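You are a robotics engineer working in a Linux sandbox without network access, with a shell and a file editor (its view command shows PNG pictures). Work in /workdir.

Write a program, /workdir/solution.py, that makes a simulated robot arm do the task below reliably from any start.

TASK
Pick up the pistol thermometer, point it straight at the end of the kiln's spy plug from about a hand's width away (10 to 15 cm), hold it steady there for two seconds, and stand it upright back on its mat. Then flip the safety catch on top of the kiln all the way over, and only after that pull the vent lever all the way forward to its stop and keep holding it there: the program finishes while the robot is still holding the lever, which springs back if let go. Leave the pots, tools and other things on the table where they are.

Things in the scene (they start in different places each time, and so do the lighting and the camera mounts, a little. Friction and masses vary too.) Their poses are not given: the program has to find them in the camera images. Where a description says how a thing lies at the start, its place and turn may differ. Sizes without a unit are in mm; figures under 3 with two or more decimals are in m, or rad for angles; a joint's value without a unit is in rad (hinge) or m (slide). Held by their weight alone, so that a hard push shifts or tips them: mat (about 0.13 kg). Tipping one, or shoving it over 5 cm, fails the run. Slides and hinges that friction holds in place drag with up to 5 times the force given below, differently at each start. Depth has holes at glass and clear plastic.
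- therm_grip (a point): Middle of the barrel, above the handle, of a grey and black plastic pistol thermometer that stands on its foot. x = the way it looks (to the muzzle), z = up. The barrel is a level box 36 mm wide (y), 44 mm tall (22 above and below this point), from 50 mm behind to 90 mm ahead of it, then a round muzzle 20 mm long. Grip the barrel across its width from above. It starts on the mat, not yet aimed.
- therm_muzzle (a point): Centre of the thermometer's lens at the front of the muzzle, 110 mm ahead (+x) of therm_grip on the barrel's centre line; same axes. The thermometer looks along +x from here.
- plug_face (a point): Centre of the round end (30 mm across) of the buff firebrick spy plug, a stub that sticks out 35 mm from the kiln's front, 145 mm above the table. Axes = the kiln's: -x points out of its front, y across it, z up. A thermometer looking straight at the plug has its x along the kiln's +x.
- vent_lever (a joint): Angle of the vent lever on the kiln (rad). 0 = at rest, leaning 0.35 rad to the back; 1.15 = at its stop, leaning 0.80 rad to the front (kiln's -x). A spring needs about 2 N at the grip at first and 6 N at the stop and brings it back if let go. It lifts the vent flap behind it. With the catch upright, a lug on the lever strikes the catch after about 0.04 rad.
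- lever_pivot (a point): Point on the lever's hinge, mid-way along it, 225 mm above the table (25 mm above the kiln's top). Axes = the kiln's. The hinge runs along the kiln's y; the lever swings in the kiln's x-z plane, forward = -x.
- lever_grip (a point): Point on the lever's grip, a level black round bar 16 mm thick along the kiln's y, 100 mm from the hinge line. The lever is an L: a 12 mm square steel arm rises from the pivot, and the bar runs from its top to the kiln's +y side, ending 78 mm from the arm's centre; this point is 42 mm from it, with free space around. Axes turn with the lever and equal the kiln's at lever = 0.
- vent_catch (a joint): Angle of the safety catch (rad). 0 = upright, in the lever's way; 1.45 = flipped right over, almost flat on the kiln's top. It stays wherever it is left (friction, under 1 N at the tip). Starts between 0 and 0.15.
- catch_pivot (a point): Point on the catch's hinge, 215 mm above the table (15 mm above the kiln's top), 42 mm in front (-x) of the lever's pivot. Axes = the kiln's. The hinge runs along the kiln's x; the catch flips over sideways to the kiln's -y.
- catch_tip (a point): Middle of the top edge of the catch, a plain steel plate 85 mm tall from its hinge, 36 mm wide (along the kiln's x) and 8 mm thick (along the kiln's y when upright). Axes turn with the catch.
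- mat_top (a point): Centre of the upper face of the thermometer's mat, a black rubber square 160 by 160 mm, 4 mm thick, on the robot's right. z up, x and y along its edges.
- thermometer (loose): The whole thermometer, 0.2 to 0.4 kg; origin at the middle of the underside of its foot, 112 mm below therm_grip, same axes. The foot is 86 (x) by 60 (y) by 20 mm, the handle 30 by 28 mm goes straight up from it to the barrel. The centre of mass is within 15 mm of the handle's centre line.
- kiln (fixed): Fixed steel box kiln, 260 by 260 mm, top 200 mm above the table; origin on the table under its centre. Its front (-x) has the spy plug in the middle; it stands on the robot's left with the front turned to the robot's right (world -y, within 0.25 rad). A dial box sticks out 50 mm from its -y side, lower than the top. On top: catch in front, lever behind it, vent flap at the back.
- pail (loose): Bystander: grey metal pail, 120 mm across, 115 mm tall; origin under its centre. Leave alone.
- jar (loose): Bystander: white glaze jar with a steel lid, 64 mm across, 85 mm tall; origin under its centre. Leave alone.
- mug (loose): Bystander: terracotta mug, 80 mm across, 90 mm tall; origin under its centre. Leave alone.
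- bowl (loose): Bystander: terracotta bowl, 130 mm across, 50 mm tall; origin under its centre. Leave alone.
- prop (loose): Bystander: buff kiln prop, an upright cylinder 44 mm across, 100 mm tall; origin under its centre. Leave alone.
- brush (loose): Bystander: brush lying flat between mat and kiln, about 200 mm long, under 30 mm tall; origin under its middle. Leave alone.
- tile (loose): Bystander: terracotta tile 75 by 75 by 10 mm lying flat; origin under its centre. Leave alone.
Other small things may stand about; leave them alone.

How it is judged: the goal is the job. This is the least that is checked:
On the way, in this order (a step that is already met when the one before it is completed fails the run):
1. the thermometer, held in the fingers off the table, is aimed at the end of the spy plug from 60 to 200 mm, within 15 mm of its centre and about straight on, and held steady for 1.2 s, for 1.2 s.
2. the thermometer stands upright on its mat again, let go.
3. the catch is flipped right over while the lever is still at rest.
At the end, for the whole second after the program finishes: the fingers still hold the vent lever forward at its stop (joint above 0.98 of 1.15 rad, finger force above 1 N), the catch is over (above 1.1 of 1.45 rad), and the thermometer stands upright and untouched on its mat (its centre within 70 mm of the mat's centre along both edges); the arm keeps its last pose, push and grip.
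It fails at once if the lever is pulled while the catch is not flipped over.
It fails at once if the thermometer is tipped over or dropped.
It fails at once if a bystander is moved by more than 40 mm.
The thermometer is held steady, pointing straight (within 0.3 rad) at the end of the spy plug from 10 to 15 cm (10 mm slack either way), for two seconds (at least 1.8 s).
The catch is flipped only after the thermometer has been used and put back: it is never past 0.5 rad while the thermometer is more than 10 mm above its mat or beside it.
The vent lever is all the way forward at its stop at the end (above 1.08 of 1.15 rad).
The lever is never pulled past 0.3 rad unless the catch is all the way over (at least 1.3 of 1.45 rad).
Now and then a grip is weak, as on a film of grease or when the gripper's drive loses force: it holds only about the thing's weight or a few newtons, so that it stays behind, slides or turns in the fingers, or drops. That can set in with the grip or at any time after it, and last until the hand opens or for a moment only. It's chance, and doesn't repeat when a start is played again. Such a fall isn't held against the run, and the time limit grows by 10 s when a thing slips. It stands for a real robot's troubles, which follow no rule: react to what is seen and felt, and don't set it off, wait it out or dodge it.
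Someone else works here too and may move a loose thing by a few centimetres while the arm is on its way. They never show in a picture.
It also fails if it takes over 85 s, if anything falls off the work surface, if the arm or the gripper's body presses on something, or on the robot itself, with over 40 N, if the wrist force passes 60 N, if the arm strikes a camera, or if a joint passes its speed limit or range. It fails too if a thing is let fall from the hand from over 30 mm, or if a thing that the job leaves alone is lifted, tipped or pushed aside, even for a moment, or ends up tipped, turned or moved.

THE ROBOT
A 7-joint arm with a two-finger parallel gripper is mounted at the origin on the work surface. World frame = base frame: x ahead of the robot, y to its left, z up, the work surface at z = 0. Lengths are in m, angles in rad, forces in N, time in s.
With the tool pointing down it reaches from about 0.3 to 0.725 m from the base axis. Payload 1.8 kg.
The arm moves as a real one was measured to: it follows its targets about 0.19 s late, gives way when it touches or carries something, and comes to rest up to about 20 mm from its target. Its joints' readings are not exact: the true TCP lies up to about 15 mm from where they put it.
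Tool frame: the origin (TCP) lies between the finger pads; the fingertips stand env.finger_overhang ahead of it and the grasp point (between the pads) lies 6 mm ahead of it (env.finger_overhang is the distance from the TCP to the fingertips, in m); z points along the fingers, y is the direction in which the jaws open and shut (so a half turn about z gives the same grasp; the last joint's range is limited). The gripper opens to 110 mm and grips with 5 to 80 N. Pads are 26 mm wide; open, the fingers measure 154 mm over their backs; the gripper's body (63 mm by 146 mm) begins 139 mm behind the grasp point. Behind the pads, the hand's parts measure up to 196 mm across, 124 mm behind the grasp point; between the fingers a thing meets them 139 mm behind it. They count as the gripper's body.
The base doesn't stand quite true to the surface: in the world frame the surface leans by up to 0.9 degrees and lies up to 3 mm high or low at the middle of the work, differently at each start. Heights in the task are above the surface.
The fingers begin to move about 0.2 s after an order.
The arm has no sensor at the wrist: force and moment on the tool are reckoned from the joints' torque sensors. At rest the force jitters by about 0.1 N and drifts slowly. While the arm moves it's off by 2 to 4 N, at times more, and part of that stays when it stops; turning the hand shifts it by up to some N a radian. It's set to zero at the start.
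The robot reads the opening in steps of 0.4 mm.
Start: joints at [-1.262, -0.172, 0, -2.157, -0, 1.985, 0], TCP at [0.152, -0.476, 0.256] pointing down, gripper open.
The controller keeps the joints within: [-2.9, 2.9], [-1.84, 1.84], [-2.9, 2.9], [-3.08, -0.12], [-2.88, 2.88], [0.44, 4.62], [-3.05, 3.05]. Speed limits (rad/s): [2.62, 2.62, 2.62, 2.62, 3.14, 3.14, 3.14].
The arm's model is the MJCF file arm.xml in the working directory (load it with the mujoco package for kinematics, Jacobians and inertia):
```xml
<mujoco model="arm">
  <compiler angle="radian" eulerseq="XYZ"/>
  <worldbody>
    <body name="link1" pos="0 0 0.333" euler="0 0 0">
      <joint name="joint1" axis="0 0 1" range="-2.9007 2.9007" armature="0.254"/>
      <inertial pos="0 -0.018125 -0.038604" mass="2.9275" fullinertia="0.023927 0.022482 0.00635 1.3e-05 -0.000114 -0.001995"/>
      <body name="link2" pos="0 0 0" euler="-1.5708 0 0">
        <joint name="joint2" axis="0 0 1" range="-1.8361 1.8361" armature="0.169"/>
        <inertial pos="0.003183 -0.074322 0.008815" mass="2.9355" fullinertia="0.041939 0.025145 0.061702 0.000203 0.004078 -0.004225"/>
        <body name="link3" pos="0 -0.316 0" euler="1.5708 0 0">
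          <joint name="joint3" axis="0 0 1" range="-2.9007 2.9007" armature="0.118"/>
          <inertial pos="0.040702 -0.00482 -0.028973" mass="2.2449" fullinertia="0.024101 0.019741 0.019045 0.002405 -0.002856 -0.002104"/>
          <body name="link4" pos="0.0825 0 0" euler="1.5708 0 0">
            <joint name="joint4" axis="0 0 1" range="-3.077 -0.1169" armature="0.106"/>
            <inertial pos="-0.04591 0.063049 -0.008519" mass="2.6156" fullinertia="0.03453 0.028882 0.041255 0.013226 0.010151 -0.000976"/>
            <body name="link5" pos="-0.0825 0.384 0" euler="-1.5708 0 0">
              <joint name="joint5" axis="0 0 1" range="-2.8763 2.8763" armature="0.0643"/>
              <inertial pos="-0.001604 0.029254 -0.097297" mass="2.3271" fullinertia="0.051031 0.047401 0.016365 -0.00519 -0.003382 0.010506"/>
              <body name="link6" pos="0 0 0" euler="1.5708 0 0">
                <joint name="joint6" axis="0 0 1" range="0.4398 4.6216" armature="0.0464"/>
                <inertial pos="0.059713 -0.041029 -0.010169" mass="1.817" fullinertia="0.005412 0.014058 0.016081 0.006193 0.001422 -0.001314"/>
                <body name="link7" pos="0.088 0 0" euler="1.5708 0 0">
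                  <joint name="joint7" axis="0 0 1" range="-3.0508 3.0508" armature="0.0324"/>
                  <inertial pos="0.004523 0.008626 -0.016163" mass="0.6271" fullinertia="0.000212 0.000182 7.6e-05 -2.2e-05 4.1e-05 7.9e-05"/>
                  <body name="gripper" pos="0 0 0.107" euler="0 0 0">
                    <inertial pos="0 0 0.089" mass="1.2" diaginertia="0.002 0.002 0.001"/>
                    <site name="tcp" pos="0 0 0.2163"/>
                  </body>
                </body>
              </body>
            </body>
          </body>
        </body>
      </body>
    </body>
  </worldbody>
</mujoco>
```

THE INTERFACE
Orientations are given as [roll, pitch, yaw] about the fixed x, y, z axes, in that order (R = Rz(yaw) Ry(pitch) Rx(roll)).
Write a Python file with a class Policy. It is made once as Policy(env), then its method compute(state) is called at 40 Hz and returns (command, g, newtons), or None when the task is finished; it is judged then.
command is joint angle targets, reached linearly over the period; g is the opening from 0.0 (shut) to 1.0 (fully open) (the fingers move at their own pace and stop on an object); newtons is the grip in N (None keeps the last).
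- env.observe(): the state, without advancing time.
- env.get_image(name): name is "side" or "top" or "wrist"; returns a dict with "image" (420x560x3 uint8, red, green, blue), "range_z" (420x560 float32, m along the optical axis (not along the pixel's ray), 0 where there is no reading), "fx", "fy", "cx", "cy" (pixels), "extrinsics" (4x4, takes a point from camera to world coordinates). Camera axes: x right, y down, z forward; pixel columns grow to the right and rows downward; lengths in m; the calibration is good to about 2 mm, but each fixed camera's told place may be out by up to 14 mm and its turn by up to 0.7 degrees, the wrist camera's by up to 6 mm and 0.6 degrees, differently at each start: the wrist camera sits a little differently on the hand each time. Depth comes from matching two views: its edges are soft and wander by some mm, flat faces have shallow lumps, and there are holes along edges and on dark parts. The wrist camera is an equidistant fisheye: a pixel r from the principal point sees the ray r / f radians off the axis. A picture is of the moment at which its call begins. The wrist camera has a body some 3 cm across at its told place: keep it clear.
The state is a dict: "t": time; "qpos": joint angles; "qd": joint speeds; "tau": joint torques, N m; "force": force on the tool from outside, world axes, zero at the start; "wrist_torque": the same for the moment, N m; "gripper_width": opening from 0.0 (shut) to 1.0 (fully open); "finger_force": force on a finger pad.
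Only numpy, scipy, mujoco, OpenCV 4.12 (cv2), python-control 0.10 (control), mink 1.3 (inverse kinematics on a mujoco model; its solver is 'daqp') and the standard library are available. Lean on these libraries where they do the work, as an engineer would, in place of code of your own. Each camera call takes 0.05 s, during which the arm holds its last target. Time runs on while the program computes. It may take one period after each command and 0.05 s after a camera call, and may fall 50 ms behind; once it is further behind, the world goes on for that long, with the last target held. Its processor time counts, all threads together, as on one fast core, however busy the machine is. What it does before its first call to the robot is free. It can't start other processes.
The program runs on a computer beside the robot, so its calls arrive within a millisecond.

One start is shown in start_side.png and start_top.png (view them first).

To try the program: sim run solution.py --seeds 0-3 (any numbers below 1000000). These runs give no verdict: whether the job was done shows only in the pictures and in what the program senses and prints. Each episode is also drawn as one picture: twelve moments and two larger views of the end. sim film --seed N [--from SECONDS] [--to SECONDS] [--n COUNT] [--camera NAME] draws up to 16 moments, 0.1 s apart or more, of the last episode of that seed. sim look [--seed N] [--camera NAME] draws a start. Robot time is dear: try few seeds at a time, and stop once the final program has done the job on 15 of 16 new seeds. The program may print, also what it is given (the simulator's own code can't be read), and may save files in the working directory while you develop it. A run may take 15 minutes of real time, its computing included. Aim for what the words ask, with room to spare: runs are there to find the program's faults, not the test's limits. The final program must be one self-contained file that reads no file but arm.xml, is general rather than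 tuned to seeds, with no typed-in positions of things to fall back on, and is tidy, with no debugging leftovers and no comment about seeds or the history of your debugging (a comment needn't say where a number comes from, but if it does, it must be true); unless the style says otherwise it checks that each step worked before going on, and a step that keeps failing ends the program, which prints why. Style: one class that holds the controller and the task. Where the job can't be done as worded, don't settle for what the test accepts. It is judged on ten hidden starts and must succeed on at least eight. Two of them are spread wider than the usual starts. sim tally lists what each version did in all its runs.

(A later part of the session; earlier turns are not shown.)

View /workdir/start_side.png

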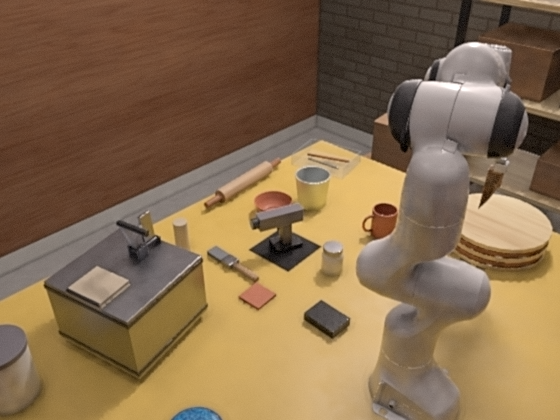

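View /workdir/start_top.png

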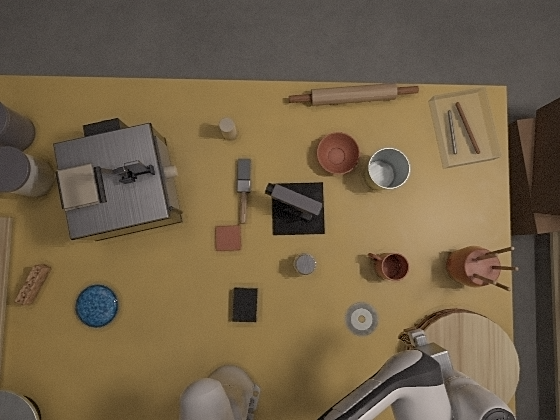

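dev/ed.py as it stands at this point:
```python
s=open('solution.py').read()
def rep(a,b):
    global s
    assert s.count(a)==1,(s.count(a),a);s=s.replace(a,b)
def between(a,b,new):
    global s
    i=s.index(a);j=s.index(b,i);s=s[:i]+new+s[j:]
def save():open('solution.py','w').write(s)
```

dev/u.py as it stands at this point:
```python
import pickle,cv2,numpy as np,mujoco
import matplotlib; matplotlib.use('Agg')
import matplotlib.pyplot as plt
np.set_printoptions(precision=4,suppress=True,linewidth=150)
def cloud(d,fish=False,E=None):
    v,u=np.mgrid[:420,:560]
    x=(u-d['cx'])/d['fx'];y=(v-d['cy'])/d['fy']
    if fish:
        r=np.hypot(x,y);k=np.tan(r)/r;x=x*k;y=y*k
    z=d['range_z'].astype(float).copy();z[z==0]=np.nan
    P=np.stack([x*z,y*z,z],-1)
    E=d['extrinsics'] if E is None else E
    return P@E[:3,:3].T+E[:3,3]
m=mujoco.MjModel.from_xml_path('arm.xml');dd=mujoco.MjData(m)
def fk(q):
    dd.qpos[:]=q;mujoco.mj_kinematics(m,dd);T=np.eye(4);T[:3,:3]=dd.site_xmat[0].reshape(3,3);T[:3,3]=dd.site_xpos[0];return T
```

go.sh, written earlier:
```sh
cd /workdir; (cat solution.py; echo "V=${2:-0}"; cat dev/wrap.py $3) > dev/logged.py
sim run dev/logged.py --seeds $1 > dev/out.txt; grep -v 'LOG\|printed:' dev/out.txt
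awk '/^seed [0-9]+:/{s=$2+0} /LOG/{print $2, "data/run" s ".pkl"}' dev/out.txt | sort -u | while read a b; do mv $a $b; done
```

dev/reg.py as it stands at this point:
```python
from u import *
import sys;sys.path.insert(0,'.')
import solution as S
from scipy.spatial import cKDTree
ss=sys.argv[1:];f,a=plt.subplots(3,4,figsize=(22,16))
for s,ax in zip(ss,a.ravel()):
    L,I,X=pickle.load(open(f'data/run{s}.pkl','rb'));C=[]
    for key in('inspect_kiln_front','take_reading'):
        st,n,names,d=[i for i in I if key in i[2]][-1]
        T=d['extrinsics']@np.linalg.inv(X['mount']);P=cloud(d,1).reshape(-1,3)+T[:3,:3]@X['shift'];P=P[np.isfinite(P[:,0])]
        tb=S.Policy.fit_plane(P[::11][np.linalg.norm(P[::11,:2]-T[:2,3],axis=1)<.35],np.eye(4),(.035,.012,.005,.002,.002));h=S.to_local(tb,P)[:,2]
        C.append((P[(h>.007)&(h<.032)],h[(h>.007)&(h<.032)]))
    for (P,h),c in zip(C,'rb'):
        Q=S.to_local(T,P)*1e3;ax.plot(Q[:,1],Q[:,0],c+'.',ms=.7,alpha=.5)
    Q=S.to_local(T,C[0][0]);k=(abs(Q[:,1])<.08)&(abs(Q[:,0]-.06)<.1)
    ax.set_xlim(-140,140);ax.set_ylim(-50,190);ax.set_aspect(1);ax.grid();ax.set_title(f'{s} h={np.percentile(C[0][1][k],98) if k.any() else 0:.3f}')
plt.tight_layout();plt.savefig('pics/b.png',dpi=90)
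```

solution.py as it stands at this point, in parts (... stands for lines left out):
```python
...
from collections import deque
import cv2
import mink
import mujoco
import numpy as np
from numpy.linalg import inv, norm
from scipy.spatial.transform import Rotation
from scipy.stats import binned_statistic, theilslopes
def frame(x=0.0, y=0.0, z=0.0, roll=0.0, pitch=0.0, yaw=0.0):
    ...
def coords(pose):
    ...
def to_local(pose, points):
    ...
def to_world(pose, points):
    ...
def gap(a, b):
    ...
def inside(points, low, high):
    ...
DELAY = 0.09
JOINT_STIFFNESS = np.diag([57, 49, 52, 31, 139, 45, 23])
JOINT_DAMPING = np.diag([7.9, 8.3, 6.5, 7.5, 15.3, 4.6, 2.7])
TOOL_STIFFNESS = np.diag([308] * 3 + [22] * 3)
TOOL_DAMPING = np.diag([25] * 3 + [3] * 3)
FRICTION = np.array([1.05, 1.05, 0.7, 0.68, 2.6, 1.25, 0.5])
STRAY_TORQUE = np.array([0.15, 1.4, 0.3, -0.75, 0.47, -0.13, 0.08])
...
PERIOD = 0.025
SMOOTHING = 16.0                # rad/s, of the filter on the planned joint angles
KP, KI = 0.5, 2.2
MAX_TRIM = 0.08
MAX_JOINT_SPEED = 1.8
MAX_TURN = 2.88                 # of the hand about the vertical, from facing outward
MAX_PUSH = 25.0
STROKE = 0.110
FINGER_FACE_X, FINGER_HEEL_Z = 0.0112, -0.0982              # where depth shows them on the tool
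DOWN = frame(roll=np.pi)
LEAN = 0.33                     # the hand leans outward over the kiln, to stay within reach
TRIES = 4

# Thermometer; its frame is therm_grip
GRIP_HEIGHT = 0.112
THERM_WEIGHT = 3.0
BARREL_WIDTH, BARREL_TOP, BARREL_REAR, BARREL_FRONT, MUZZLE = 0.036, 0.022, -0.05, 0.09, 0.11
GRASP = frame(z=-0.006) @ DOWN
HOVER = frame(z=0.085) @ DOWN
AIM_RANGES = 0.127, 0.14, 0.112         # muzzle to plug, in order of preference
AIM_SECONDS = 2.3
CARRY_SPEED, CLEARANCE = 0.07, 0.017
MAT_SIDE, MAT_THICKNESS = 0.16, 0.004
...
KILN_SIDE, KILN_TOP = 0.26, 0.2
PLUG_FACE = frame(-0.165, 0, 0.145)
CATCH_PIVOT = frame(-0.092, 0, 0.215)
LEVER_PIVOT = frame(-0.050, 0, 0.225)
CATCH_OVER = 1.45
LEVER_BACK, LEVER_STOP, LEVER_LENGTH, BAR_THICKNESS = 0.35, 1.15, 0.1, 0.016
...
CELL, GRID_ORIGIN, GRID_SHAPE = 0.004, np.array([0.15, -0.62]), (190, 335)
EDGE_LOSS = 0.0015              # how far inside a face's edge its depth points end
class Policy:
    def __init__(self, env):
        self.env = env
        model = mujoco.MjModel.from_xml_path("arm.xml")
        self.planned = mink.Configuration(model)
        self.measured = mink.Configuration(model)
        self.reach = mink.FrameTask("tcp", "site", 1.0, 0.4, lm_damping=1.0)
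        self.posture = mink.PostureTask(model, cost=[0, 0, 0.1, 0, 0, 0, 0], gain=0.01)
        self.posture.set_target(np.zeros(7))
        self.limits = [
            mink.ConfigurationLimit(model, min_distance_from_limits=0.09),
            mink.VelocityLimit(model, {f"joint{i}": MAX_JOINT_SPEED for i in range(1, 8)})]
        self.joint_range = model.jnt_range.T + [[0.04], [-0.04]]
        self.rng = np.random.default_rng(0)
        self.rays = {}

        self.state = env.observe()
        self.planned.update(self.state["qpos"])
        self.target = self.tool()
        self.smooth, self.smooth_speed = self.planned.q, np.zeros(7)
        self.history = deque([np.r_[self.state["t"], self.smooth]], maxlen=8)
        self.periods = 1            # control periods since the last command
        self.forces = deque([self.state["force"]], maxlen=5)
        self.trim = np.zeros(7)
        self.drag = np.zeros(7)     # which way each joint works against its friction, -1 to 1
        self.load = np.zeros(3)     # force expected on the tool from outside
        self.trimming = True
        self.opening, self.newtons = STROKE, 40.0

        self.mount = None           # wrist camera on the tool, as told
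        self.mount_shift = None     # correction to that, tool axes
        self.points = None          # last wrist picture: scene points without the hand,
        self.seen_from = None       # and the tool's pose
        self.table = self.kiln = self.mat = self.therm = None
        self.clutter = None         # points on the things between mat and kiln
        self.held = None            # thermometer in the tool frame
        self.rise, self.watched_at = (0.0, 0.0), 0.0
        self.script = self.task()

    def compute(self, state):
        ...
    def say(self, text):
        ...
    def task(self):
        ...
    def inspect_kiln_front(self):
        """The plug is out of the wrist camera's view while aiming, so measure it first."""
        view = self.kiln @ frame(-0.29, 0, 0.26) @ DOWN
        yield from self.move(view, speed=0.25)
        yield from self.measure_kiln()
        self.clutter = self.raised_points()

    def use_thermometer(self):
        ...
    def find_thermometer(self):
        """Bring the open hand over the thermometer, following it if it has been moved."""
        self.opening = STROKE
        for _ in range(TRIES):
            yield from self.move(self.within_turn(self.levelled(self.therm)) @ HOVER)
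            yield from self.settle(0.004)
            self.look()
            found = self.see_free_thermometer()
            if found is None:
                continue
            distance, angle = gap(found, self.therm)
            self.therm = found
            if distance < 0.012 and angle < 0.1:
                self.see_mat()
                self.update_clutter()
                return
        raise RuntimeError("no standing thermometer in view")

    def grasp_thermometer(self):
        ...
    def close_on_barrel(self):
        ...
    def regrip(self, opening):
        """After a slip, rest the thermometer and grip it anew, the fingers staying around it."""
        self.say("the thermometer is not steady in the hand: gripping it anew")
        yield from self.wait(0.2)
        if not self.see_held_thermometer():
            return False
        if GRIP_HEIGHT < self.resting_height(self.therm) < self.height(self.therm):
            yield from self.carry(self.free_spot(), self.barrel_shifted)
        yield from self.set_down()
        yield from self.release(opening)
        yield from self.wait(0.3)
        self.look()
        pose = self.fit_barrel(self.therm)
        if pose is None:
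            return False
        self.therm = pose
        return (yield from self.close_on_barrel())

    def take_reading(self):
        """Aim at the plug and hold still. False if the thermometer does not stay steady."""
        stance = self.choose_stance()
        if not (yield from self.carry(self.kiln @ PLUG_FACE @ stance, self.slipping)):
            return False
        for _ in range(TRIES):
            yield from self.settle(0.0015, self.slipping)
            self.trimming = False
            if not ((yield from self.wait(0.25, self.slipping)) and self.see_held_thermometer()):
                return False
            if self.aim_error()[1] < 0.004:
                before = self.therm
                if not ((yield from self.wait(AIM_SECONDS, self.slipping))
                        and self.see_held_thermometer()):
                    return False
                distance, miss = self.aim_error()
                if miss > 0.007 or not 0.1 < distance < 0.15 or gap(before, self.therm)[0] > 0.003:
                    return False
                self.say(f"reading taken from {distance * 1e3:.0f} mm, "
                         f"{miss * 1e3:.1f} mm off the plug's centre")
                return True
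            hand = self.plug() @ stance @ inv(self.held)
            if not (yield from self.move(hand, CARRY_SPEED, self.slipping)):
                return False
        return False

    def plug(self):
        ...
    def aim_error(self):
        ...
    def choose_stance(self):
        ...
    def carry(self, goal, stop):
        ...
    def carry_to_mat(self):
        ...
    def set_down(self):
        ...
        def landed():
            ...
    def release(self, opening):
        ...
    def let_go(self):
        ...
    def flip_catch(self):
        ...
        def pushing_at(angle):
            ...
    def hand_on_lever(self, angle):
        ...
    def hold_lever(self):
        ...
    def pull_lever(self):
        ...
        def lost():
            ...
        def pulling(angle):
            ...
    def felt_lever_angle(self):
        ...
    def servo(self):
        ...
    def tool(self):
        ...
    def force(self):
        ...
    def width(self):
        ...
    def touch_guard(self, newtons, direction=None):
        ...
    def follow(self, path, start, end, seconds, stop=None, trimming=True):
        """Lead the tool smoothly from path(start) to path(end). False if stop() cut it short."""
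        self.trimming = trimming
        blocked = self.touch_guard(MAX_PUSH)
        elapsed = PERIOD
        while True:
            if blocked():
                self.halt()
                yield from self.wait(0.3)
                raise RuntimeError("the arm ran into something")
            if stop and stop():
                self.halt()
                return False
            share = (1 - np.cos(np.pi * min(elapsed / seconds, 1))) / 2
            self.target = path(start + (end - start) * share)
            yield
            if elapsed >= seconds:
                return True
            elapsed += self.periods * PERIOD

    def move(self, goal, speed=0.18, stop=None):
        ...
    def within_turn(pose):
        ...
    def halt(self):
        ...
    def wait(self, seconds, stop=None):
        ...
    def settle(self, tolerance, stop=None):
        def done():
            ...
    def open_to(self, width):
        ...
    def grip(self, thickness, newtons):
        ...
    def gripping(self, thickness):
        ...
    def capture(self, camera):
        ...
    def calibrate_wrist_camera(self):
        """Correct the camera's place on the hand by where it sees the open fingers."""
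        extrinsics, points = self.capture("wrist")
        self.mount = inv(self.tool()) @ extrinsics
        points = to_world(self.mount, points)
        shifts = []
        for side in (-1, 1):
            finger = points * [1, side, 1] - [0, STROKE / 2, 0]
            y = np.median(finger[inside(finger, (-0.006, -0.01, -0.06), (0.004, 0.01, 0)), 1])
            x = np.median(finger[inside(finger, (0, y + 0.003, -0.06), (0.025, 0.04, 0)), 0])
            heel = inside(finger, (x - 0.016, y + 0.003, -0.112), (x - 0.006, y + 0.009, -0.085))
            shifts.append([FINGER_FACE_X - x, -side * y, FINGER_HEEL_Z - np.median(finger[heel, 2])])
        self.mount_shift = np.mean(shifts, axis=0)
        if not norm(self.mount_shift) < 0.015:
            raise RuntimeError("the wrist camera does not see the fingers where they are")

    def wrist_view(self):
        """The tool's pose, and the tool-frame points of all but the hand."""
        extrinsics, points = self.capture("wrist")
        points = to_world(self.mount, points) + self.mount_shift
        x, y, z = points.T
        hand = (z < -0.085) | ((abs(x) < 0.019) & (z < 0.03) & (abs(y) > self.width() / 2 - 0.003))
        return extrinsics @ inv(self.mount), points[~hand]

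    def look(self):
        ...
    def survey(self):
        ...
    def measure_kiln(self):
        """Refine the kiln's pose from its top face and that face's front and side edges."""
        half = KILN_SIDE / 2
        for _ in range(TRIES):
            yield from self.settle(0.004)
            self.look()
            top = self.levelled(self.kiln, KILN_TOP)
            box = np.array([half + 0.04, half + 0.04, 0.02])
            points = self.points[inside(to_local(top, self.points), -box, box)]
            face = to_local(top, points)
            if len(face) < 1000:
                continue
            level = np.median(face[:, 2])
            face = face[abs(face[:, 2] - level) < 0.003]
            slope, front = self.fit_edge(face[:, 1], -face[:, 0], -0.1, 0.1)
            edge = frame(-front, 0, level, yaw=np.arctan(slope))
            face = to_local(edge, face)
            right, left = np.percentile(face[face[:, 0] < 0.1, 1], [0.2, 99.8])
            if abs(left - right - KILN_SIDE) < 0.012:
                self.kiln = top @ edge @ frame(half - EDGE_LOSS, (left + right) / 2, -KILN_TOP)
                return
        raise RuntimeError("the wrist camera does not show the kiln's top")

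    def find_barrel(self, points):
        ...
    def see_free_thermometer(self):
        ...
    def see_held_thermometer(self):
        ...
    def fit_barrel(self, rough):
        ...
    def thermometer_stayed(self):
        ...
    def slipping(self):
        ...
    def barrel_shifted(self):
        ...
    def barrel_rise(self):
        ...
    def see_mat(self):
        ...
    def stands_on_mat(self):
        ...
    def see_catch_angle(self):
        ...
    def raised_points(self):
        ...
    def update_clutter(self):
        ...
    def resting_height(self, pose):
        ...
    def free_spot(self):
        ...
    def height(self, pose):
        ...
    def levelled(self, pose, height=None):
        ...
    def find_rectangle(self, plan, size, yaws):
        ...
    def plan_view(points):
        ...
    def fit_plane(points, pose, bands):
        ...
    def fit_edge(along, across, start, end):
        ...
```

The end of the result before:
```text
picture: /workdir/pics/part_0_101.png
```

```bash
cd /workdir; cat > dev/e9.py <<'E'
from ed import *
rep('frame(-0.29, 0, 0.26)','frame(-0.235, 0, 0.27)')
rep('''        for _ in range(TRIES):
            yield from self.settle(0.004)
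            self.look()
            top =''','''        for attempt in range(TRIES):
            if attempt:
                yield from self.move(frame(*self.kiln[:3, :3] @ (0.02, 0, 0.015)) @ self.target)
            yield from self.settle(0.004)
            self.look()
            top =''')
rep('if len(face) < 1000:','if len(face) < 8000:')
save()
E
python dev/e9.py; bash dev/go.sh 100 1 | grep -v 'rect\|barrel';bash dev/go.sh 107 1 | grep -v 'rect\|barrel'; sed -i 's/subplots(3,4,figsize=(22,16))/subplots(1,2,figsize=(18,8))/' dev/reg.py; python dev/reg.py 100 107
```

View /workdir/pics/b.png

View /workdir/pics/part_0_101.png

```text
seed 100: ran (41.32 s, 0.39 s of it while the program computed)
  peaks (forces smoothed over 0.04 s; joint_speed as a share of its limit): {'wrist_N': 16.16, 'joint_speed': 0.54}
      3.3 s    kiln [ 0.5971  0.3155  0.0037 -0.0158  0.0075  1.3468]
     14.7 s  reading taken from 128 mm, 2.6 mm off the plug's centre
     21.4 s    on mat [-0.0004  0.0009  0.0003 -0.0006  0.      1.1822]
     21.4 s  thermometer back on its mat
     24.4 s    kiln [ 0.6     0.3191  0.0076 -0.0165  0.0013  1.341 ]
     31.4 s    kiln [ 0.6005  0.319   0.0076 -0.0166  0.0011  1.3412]
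     31.4 s  catch at 1.45 rad
     40.0 s  holding the lever at its stop, 1.18 rad
seed 100 drawn, picture: /workdir/pics/film_50_100.png
1 run
seed 107: ran (44.98 s, 0.21 s of it while the program computed)
  peaks (forces smoothed over 0.04 s; joint_speed as a share of its limit): {'wrist_N': 14.72, 'joint_speed': 0.55}
      3.4 s    kiln [ 0.5621  0.3029  0.0041 -0.0104  0.0072  1.4586]
     17.0 s  reading taken from 140 mm, 1.9 mm off the plug's centre
     24.7 s    on mat [-0.0015 -0.0013 -0.0002 -0.0003  0.0011  1.4576]
     24.7 s  thermometer back on its mat
     28.1 s    kiln [ 0.5643  0.3058  0.0065 -0.0114  0.0072  1.4602]
     35.0 s    kiln [ 0.5643  0.3056  0.0066 -0.0114  0.0064  1.4615]
     35.0 s  catch at 1.45 rad
     43.7 s  holding the lever at its stop, 1.19 rad
seed 107 drawn, picture: /workdir/pics/film_51_107.png
1 run
```

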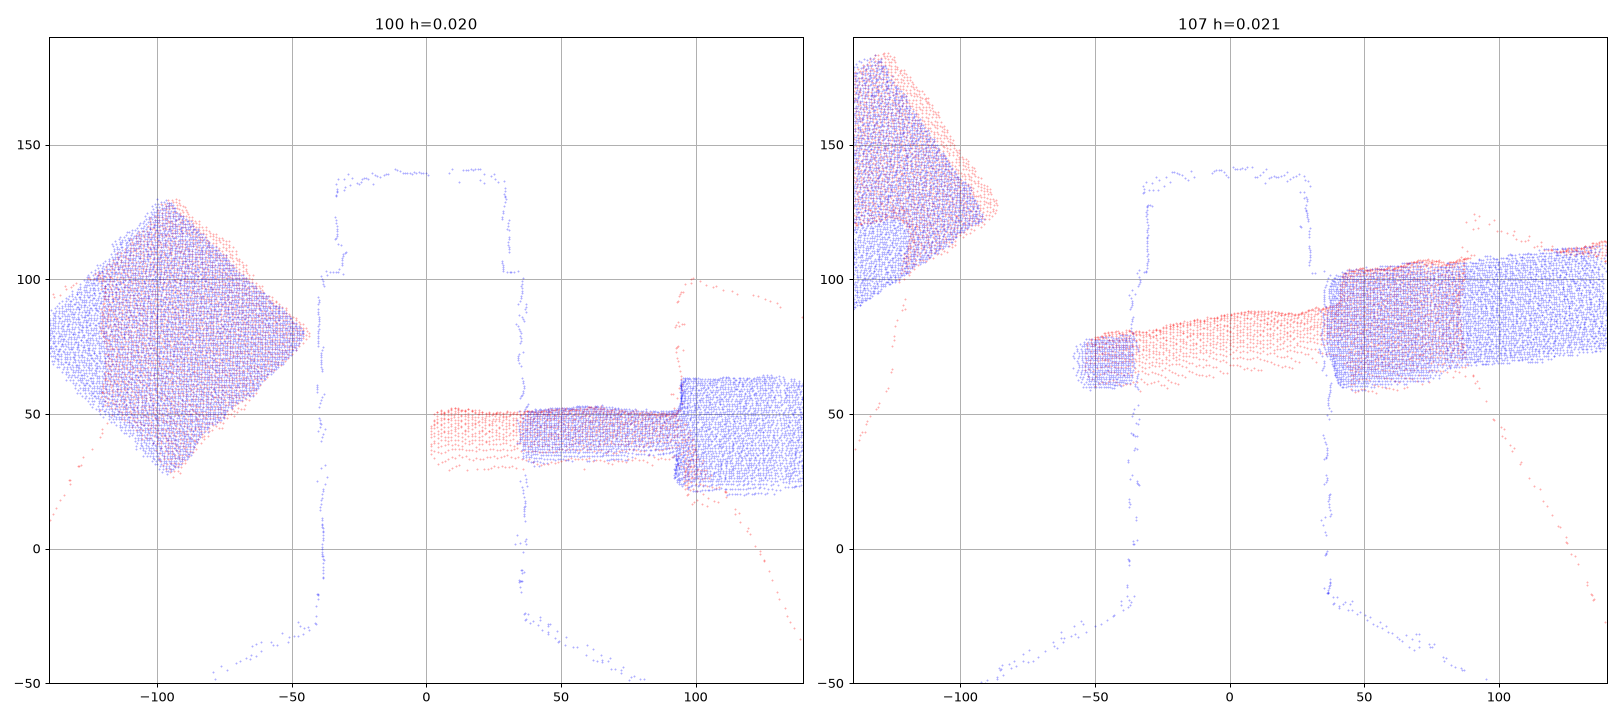

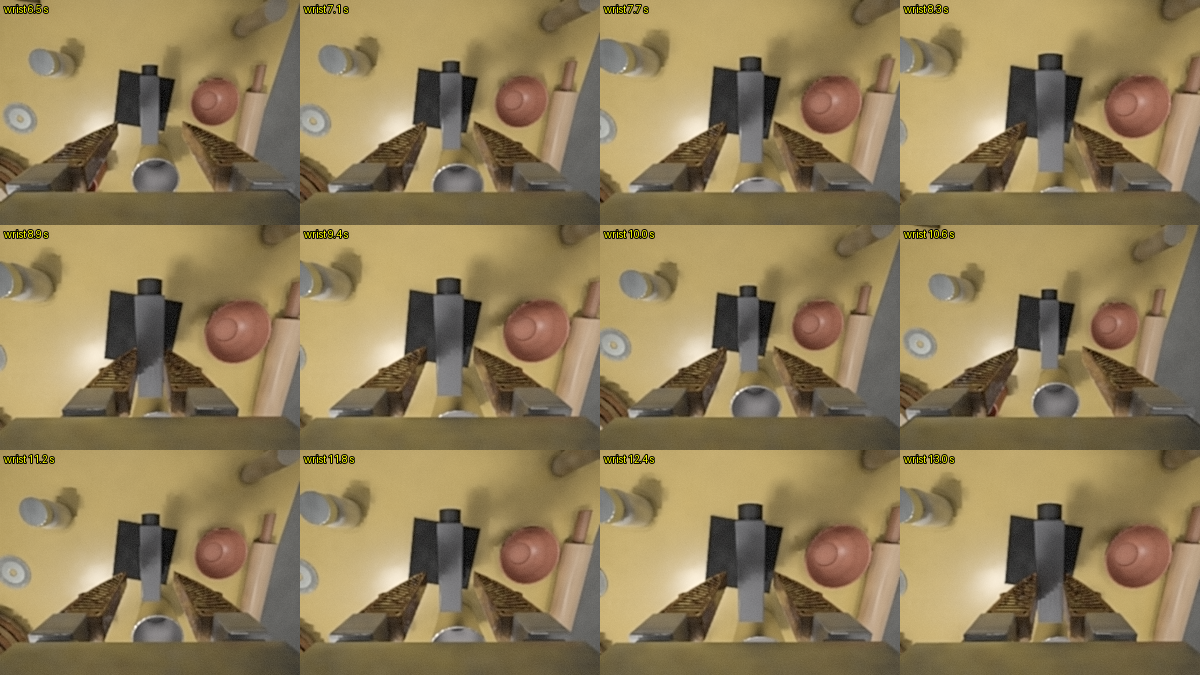

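```bash
cd /workdir; bash dev/go.sh 101 1 | grep -v 'rect' | cut -c1-170; cat > dev/reg2.py <<'E'
from u import *
import sys;sys.path.insert(0,'.')
import solution as S
for s in sys.argv[1:]:
    L,I,X=pickle.load(open(f'data/run{s}.pkl','rb'));C=[];Ts=[]
    for key in('inspect_kiln_front','take_reading'):
        st,n,names,d=[i for i in I if key in i[2]][0]
        T=d['extrinsics']@np.linalg.inv(X['mount']);z=d['range_z'];k=np.ones((3,3),np.uint8);ok=(cv2.dilate(z,k)-cv2.erode(np.where(z>0,z,np.inf),k)<.03*z)&(z>0)
        P=cloud(d,1)[ok]+T[:3,:3]@X['shift'];Ts.append(S.to_local(X['kiln'],T[:3,3]))
        tb=S.Policy.fit_plane(P[::11][np.linalg.norm(P[::11,:2]-T[:2,3],axis=1)<.35],np.eye(4),(.035,.012,.005,.002,.002));h=S.to_local(tb,P)[:,2];Q=S.to_local(X['kiln'],P)
        g=lambda k:cv2.GaussianBlur(np.histogram2d(*Q[k,:2].T,bins=(300,500),range=((-.5,-.2),(-.25,.25)))[0].astype('f4'),(0,0),1)
        a,b=g((h>.006)&(h<.03)),g(abs(h)<.006);w=np.maximum(a+b,.3);C.append((a/w,b/w))
    m=sum(cv2.matchTemplate(C[1][i],C[0][1-i][12:-12,12:-12],cv2.TM_CCORR) for i in(0,1));m=cv2.resize(m,None,fx=5,fy=5,interpolation=cv2.INTER_CUBIC)
    sh=(np.array(np.unravel_index(m.argmin(),m.shape))-62)/5;b=(Ts[0]-Ts[1])*1e3;print(s,'shift mm',sh,'baseline',b.round(),'yaw %.3f'%(sh[1]/b[0]))
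E
python dev/reg2.py 0 1 2 3 4 5 6 7 8 9 10 11 12 13 100 101 107
```

```text
seed 101: ran (45.78 s, 0.36 s of it while the program computed)
  peaks (forces smoothed over 0.04 s; joint_speed as a share of its limit): {'wrist_N': 16.13, 'joint_speed': 0.58}
      3.7 s    kiln [ 0.6037  0.292   0.0004 -0.0339  0.0216  1.6297]
      6.0 s    barrel (array([ 0.6104, -0.3245,  0.1162,  0.0002,  0.0002,  1.7006]), array([-0.0027, -0.0022, -0.0767,  0.0132,  0.0058,  0.0003]))
      6.7 s    barrel (array([ 0.6103, -0.3251,  0.1162,  0.0016, -0.0004,  1.7   ]), array([-0.0033,  0.0028, -0.0914,  0.0019, -0.0018, -0.0038]))
      7.3 s    barrel (array([ 0.6104, -0.3242,  0.1162,  0.0001, -0.0005,  1.7049]), array([ 0.0024, -0.0023, -0.065 , -0.0051,  0.0002,  0.0105]))
      8.4 s    barrel (array([ 0.6107, -0.3228,  0.1162, -0.0001, -0.0002,  1.7061]), array([ 0.0028, -0.0007, -0.0019, -0.0016, -0.0004,  0.006 ]))
      9.1 s    barrel (array([ 0.6099, -0.3229,  0.1163,  0.0009,  0.0002,  1.7069]), array([ 0.0028,  0.0002,  0.0003, -0.0008, -0.0002,  0.0063]))
     14.1 s    barrel (array([ 0.6277, -0.1099,  0.1486, -0.0054, -0.0016,  1.6321]), array([ 0.0031,  0.0001,  0.0002, -0.0012,  0.0005,  0.0067]))
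     15.8 s    barrel (array([ 0.6277, -0.1096,  0.1452, -0.0009,  0.0011,  1.6262]), array([ 0.0029,  0.0003,  0.0003, -0.0023,  0.001 ,  0.0032]))
     18.1 s    barrel (array([ 0.6279, -0.1096,  0.1451, -0.0007,  0.0006,  1.6313]), array([ 0.0029,  0.0001,  0.0002, -0.002 ,  0.0006,  0.0082]))
     18.1 s  reading taken from 127 mm, 0.5 mm off the plug's centre
     21.6 s    barrel (array([ 0.588 , -0.308 ,  0.1297, -0.0002, -0.0079,  1.6268]), array([ 0.0028,  0.0002,  0.0002, -0.0025,  0.0008,  0.0041]))
     24.6 s    barrel (array([ 0.5882, -0.3094,  0.1162,  0.0027, -0.0005,  1.6211]), array([-0.0009,  0.001 , -0.0907,  0.0034, -0.0004, -0.0063]))
     24.6 s    on mat [-0.0021 -0.0014  0.0002  0.0027 -0.0005  1.6211]
     24.6 s  thermometer back on its mat
     27.8 s    kiln [ 0.606   0.293   0.0034 -0.0352  0.0215  1.6301]
     34.8 s    kiln [ 0.6062  0.2934  0.0035 -0.0349  0.0214  1.6294]
     34.8 s  catch at 1.45 rad
     44.4 s  holding the lever at its stop, 1.18 rad
seed 101 drawn, picture: /workdir/pics/film_52_101.png
1 run
0 shift mm [1.6 3.6] baseline [117.   5. 116.] yaw 0.031
1 shift mm [0.6 3.4] baseline [134.  14. 109.] yaw 0.025
2 shift mm [1.2 3.4] baseline [119.   1. 125.] yaw 0.029
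3 shift mm [2.2 2.6] baseline [110.  -0. 122.] yaw 0.024
4 shift mm [0.  3.6] baseline [118.  10. 104.] yaw 0.031
5 shift mm [1.4 2.6] baseline [119.  -4. 100.] yaw 0.022
6 shift mm [1.2 3.8] baseline [114.  11. 119.] yaw 0.033
7 shift mm [1.4 4.4] baseline [112.  10. 109.] yaw 0.039
8 shift mm [1.4 3.2] baseline [113.   9. 111.] yaw 0.028
9 shift mm [1.  3.6] baseline [123. -12. 116.] yaw 0.029
10 shift mm [-0.6  3.2] baseline [120.   8. 110.] yaw 0.027
11 shift mm [0.8 4.8] baseline [115.  16. 106.] yaw 0.042
12 shift mm [0.6 2.4] baseline [131.  -0.  94.] yaw 0.018
13 shift mm [0.8 4.4] baseline [129.   0. 123.] yaw 0.034
100 shift mm [0.4 3.4] baseline [151.   5. 110.] yaw 0.022
101 shift mm [1.4 5.6] baseline [172.   3. 117.] yaw 0.033
107 shift mm [-1.4  5.6] baseline [171.   9. 115.] yaw 0.033
```

```bash
cd /workdir; cat > dev/e10.py <<'E'
from ed import *
rep('''        model = mujoco.MjModel.from_xml_path("arm.xml")
''','''        spec = mujoco.MjSpec.from_file("arm.xml")
        spec.site("tcp").quat = mink.SO3.from_matrix(HAND_TWIST[:3, :3]).wxyz
        model = spec.compile()
''')
rep('DOWN = frame(roll=np.pi)\n','HAND_TWIST = frame(yaw=0.029)   # measured turn of the hand from where the joints put it\nDOWN = frame(roll=np.pi)\n')
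rep('self.mount = inv(self.tool())','self.mount = HAND_TWIST @ inv(self.tool())')
rep('extrinsics @ inv(self.mount),','extrinsics @ inv(self.mount) @ HAND_TWIST,')
rep('''        yield from self.wait(0.3)
        return self.gripping(thickness)
''','''        yield from self.wait(0.3)
        firm = self.gripping(thickness)
        if not firm:
            self.say(f"poor grip: {self.state['finger_force']:.0f} N at {self.width() * 1e3:.0f} mm")
        return firm
''')
save()
E
python dev/e10.py; bash dev/go.sh 107; sed "s/;Ts.append(/;W=T@S.HAND_TWIST@np.linalg.inv(T);P=S.to_world(W,P);Ts.append(/" dev/reg2.py > dev/reg3.py; python dev/reg3.py 107 101 100 11 12
```

```text
seed 107: ran (45.41 s, 0.38 s of it while the program computed)
  peaks (forces smoothed over 0.04 s; joint_speed as a share of its limit): {'wrist_N': 14.02, 'joint_speed': 0.55}
     17.2 s  reading taken from 140 mm, 2.4 mm off the plug's centre
     25.0 s    on mat [-0.0022 -0.0012 -0.0002  0.0027  0.0007  1.4285]
     25.0 s  thermometer back on its mat
     35.4 s  catch at 1.45 rad
     44.1 s  holding the lever at its stop, 1.21 rad
seed 107 drawn, picture: /workdir/pics/film_53_107.png
1 run
107 shift mm [-0.6  0.6] baseline [172.  10. 113.] yaw 0.003
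101 shift mm [1.6 0.6] baseline [172.   3. 117.] yaw 0.003
100 shift mm [ 0.6 -1.2] baseline [151.   5. 110.] yaw -0.008
11 shift mm [1.6 1.6] baseline [115.  16. 106.] yaw 0.014
12 shift mm [ 0.8 -1.6] baseline [131.  -0.  94.] yaw -0.012
```

```bash
cd /workdir; sim run solution.py --seeds 200-207 | grep -v 'printed' | tee /tmp/a; grep -q 'stopped\|rror' /tmp/a || sim run solution.py --seeds 208-215 | grep -v printed; sim tally | tail -1
```

```text
seed 200: ran (39.03 s, 0.26 s of it while the program computed)
  peaks (forces smoothed over 0.04 s; joint_speed as a share of its limit): {'wrist_N': 14.85, 'joint_speed': 0.55}
     13.9 s  reading taken from 130 mm, 1.9 mm off the plug's centre
     19.4 s  thermometer back on its mat
     29.2 s  catch at 1.45 rad
     37.7 s  holding the lever at its stop, 1.20 rad
seed 201: ran (42.25 s, 0.28 s of it while the program computed)
  peaks (forces smoothed over 0.04 s; joint_speed as a share of its limit): {'wrist_N': 14.78, 'joint_speed': 0.58}
     15.1 s  reading taken from 129 mm, 1.5 mm off the plug's centre
     21.5 s  thermometer back on its mat
     31.4 s  catch at 1.45 rad
     41.0 s  holding the lever at its stop, 1.19 rad
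seed 202: ran (41.14 s, 0.32 s of it while the program computed)
  peaks (forces smoothed over 0.04 s; joint_speed as a share of its limit): {'wrist_N': 14.92, 'joint_speed': 0.58}
     15.3 s  reading taken from 128 mm, 2.9 mm off the plug's centre
     21.0 s  thermometer back on its mat
     30.8 s  catch at 1.46 rad
     39.8 s  holding the lever at its stop, 1.19 rad
seed 203: ran (39.25 s, 0.28 s of it while the program computed)
  peaks (forces smoothed over 0.04 s; joint_speed as a share of its limit): {'wrist_N': 14.28, 'joint_speed': 0.56}
     14.1 s  reading taken from 129 mm, 2.4 mm off the plug's centre
     19.7 s  thermometer back on its mat
     29.4 s  catch at 1.45 rad
     38.0 s  holding the lever at its stop, 1.20 rad
seed 204: ran (44.68 s, 0.31 s of it while the program computed)
  peaks (forces smoothed over 0.04 s; joint_speed as a share of its limit): {'wrist_N': 15.09, 'joint_speed': 0.55}
     16.8 s  reading taken from 128 mm, 3.3 mm off the plug's centre
     24.5 s  thermometer back on its mat
     34.8 s  catch at 1.46 rad
     43.4 s  holding the lever at its stop, 1.20 rad
seed 205: ran (42.32 s, 0.24 s of it while the program computed)
  peaks (forces smoothed over 0.04 s; joint_speed as a share of its limit): {'wrist_N': 15.06, 'joint_speed': 0.57}
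     15.6 s  reading taken from 128 mm, 2.7 mm off the plug's centre
     22.4 s  thermometer back on its mat
     32.5 s  catch at 1.45 rad
     41.0 s  holding the lever at its stop, 1.20 rad
seed 206: ran (42.28 s, 0.33 s of it while the program computed)
  peaks (forces smoothed over 0.04 s; joint_speed as a share of its limit): {'wrist_N': 15.36, 'joint_speed': 0.58}
     15.8 s  reading taken from 127 mm, 3.7 mm off the plug's centre
     22.4 s  thermometer back on its mat
     32.4 s  catch at 1.45 rad
     41.0 s  holding the lever at its stop, 1.19 rad
seed 207: ran (39.33 s, 0.23 s of it while the program computed)
  peaks (forces smoothed over 0.04 s; joint_speed as a share of its limit): {'wrist_N': 14.35, 'joint_speed': 0.57}
     14.0 s  reading taken from 129 mm, 3.1 mm off the plug's centre
     19.7 s  thermometer back on its mat
     29.4 s  catch at 1.45 rad
     38.0 s  holding the lever at its stop, 1.21 rad
seed 200 drawn, picture: /workdir/pics/film_61_200.png
seed 201 drawn, picture: /workdir/pics/film_61_201.png
seed 202 drawn, picture: /workdir/pics/film_61_202.png
seed 203 drawn, picture: /workdir/pics/film_61_203.png
seed 204 drawn, picture: /workdir/pics/film_61_204.png
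seed 205 drawn, picture: /workdir/pics/film_61_205.png
seed 206 drawn, picture: /workdir/pics/film_61_206.png
seed 207 drawn, picture: /workdir/pics/film_61_207.png
8 run
seed 208: ran (40.89 s, 0.29 s of it while the program computed)
  peaks (forces smoothed over 0.04 s; joint_speed as a share of its limit): {'wrist_N': 14.2, 'joint_speed': 0.58}
     15.0 s  reading taken from 128 mm, 0.1 mm off the plug's centre
     21.2 s  thermometer back on its mat
     31.0 s  catch at 1.46 rad
     39.6 s  holding the lever at its stop, 1.21 rad
seed 209: ran (44.61 s, 0.33 s of it while the program computed)
  peaks (forces smoothed over 0.04 s; joint_speed as a share of its limit): {'wrist_N': 14.03, 'joint_speed': 0.51}
     17.2 s  reading taken from 126 mm, 1.6 mm off the plug's centre
     24.3 s  thermometer back on its mat
     34.7 s  catch at 1.46 rad
     43.3 s  holding the lever at its stop, 1.21 rad
seed 210: ran (43.73 s, 0.33 s of it while the program computed)
  peaks (forces smoothed over 0.04 s; joint_speed as a share of its limit): {'wrist_N': 13.94, 'joint_speed': 0.58}
     16.7 s  reading taken from 128 mm, 0.2 mm off the plug's centre
     23.7 s  thermometer back on its mat
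     33.8 s  catch at 1.46 rad
     42.4 s  holding the lever at its stop, 1.21 rad
seed 211: ran (45.02 s, 0.24 s of it while the program computed)
  peaks (forces smoothed over 0.04 s; joint_speed as a share of its limit): {'wrist_N': 14.72, 'joint_speed': 0.58}
     17.1 s  reading taken from 128 mm, 2.8 mm off the plug's centre
     24.4 s  thermometer back on its mat
     34.7 s  catch at 1.45 rad
     43.7 s  holding the lever at its stop, 1.20 rad
seed 212: ran (44.23 s, 0.26 s of it while the program computed)
  peaks (forces smoothed over 0.04 s; joint_speed as a share of its limit): {'wrist_N': 15.55, 'joint_speed': 0.58}
     17.2 s  reading taken from 140 mm, 1.1 mm off the plug's centre
     23.2 s  thermometer back on its mat
     33.1 s  catch at 1.45 rad
     42.9 s  holding the lever at its stop, 1.19 rad
seed 213: ran (43.53 s, 0.21 s of it while the program computed)
  peaks (forces smoothed over 0.04 s; joint_speed as a share of its limit): {'wrist_N': 14.2, 'joint_speed': 0.57}
     16.3 s  reading taken from 128 mm, 1.8 mm off the plug's centre
     23.4 s  thermometer back on its mat
     33.7 s  catch at 1.45 rad
     42.2 s  holding the lever at its stop, 1.20 rad
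seed 214: ran (38.94 s, 0.27 s of it while the program computed)
  peaks (forces smoothed over 0.04 s; joint_speed as a share of its limit): {'wrist_N': 14.95, 'joint_speed': 0.58}
     13.8 s  reading taken from 128 mm, 3.2 mm off the plug's centre
     18.2 s  thermometer back on its mat
     27.7 s  catch at 1.45 rad
     37.6 s  holding the lever at its stop, 1.20 rad
seed 215: ran (47.7 s, 0.28 s of it while the program computed)
  peaks (forces smoothed over 0.04 s; joint_speed as a share of its limit): {'wrist_N': 15.74, 'joint_speed': 0.58}
     17.9 s  reading taken from 130 mm, 2.5 mm off the plug's centre
     26.2 s  thermometer back on its mat
     36.6 s  catch at 1.45 rad
     46.4 s  holding the lever at its stop, 1.19 rad
seed 208 drawn, picture: /workdir/pics/film_69_208.png
seed 209 drawn, picture: /workdir/pics/film_69_209.png
seed 210 drawn, picture: /workdir/pics/film_69_210.png
seed 211 drawn, picture: /workdir/pics/film_69_211.png
seed 212 drawn, picture: /workdir/pics/film_69_212.png
seed 213 drawn, picture: /workdir/pics/film_69_213.png
seed 214 drawn, picture: /workdir/pics/film_69_214.png
seed 215 drawn, picture: /workdir/pics/film_69_215.png
8 run
version 21, solution.py as it stands: 16 runs, on seeds 200-215; peak wrist force 16 N, highest fall 0 mm, largest shift of a thing to be left alone 0 mm
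```

```bash
cd /workdir; python - <<'E'
import cv2,glob,numpy as np,re
ims=[cv2.resize(cv2.imread(glob.glob(f'pics/film_6?_{s}.png')[0])[675:],(660,248)) for s in range(200,216)]
ims+=[ims[0]*0]*2
cv2.imwrite('pics/a.png',np.vstack([np.hstack(ims[i:i+3]) for i in range(0,18,3)]))
s=open('solution.py').read()
print('unused',[w for w in set(re.findall(r'\b[A-Z_]{4,}\b',s)+re.findall(r'def (\w+)',s)) if len(re.findall(r'\b'+w+r'\b',s))<2], 'seed' in s)
E
```

View /workdir/pics/a.png

```text
unused ['BORDER_CONSTANT', '__init__', 'compute'] False
```

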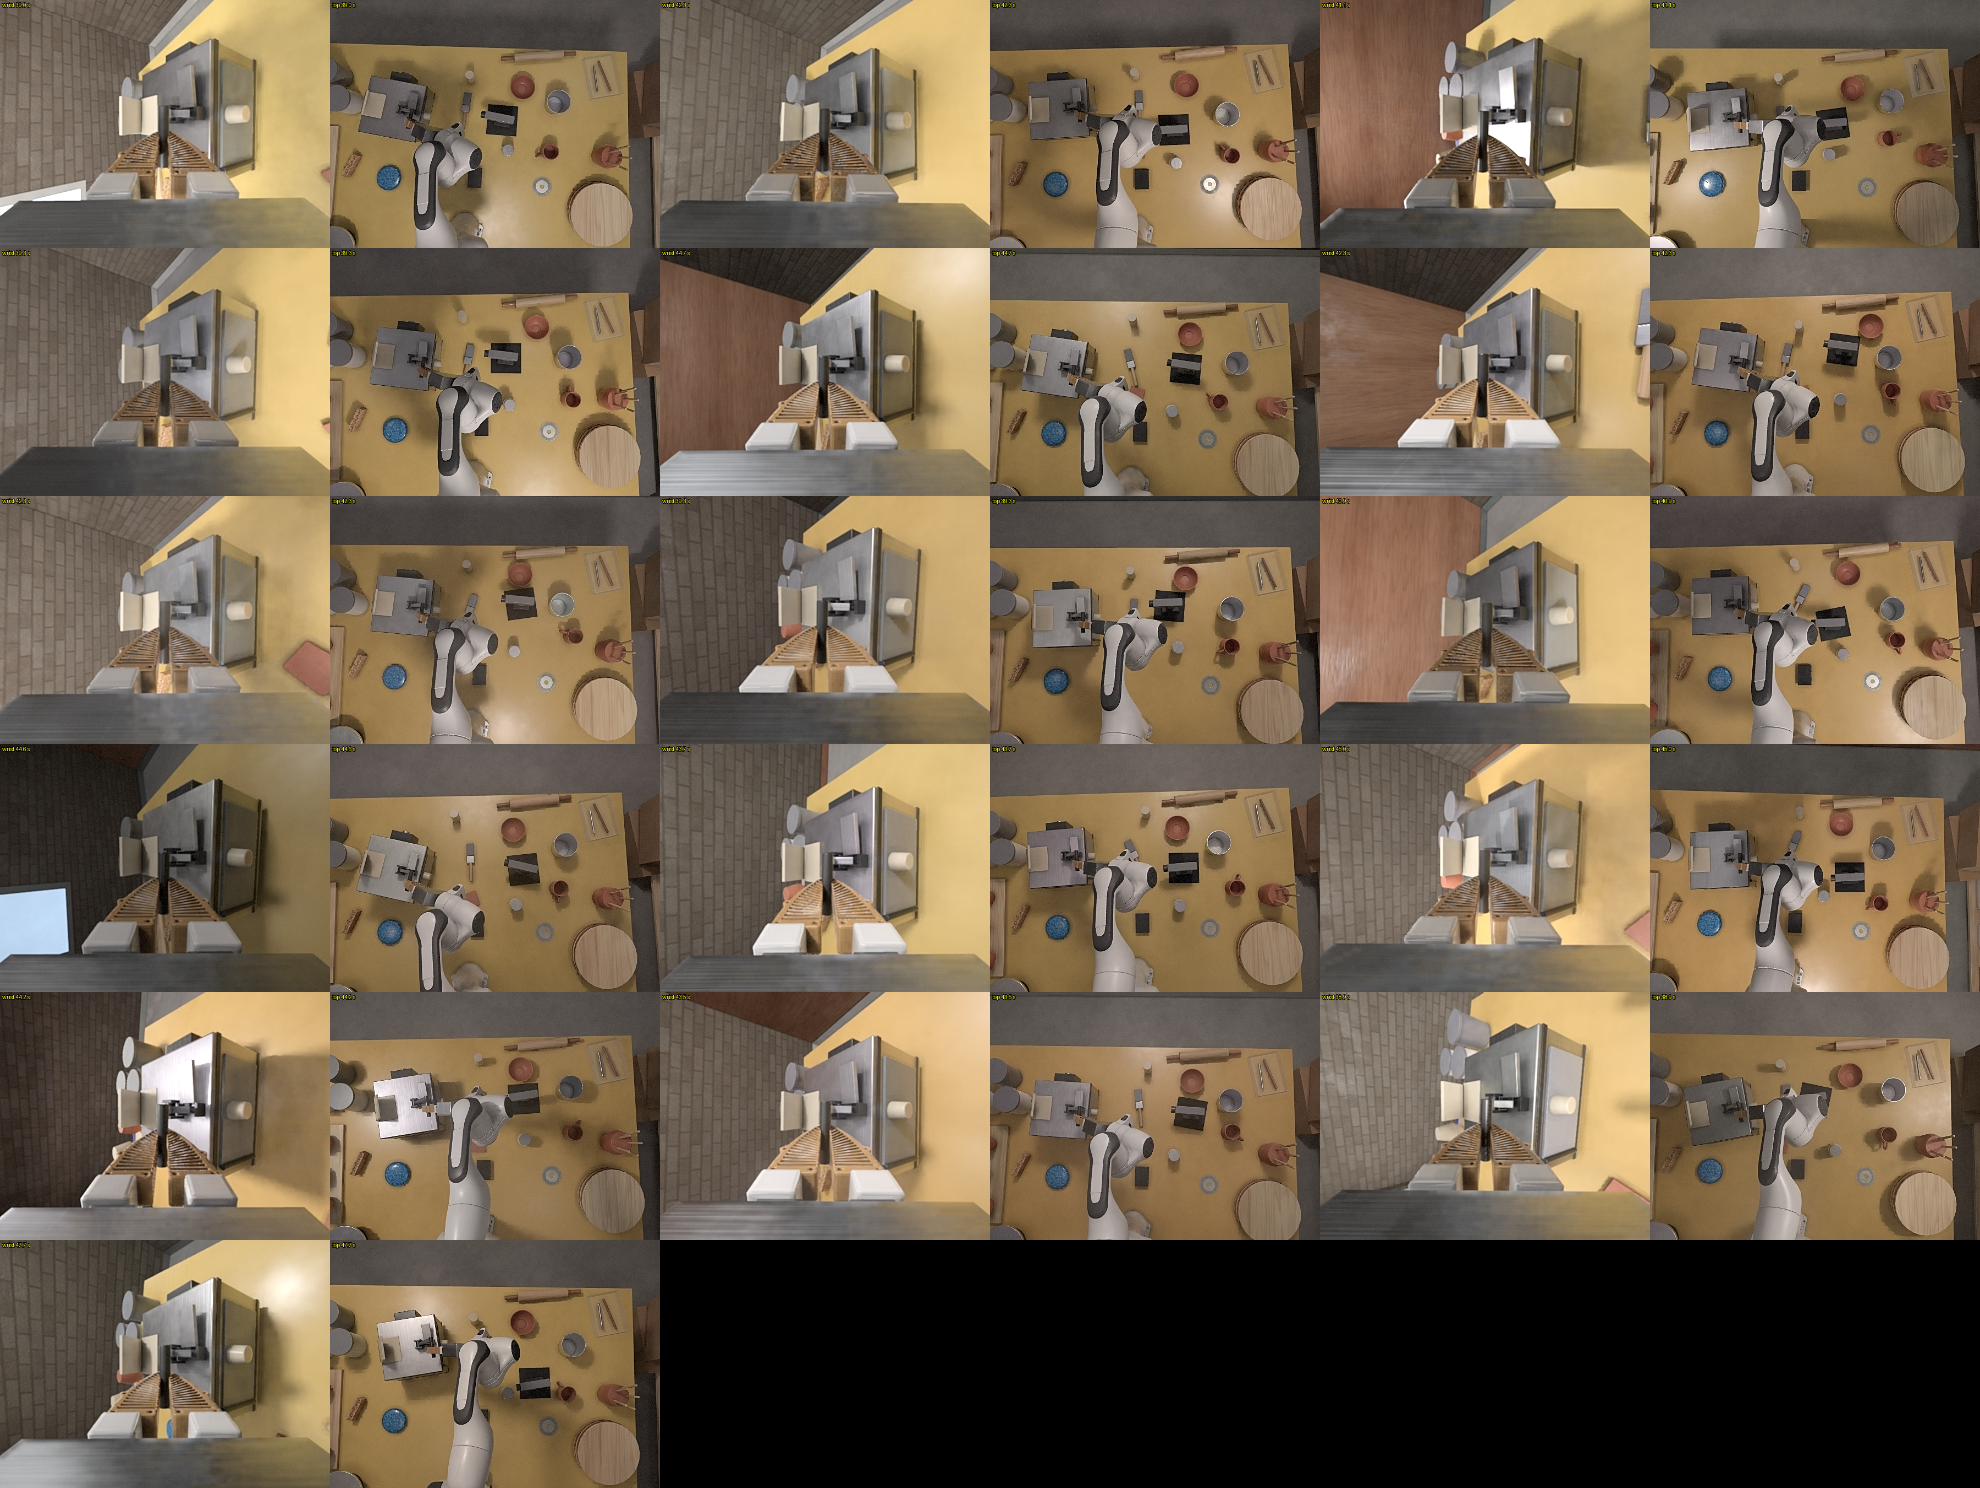

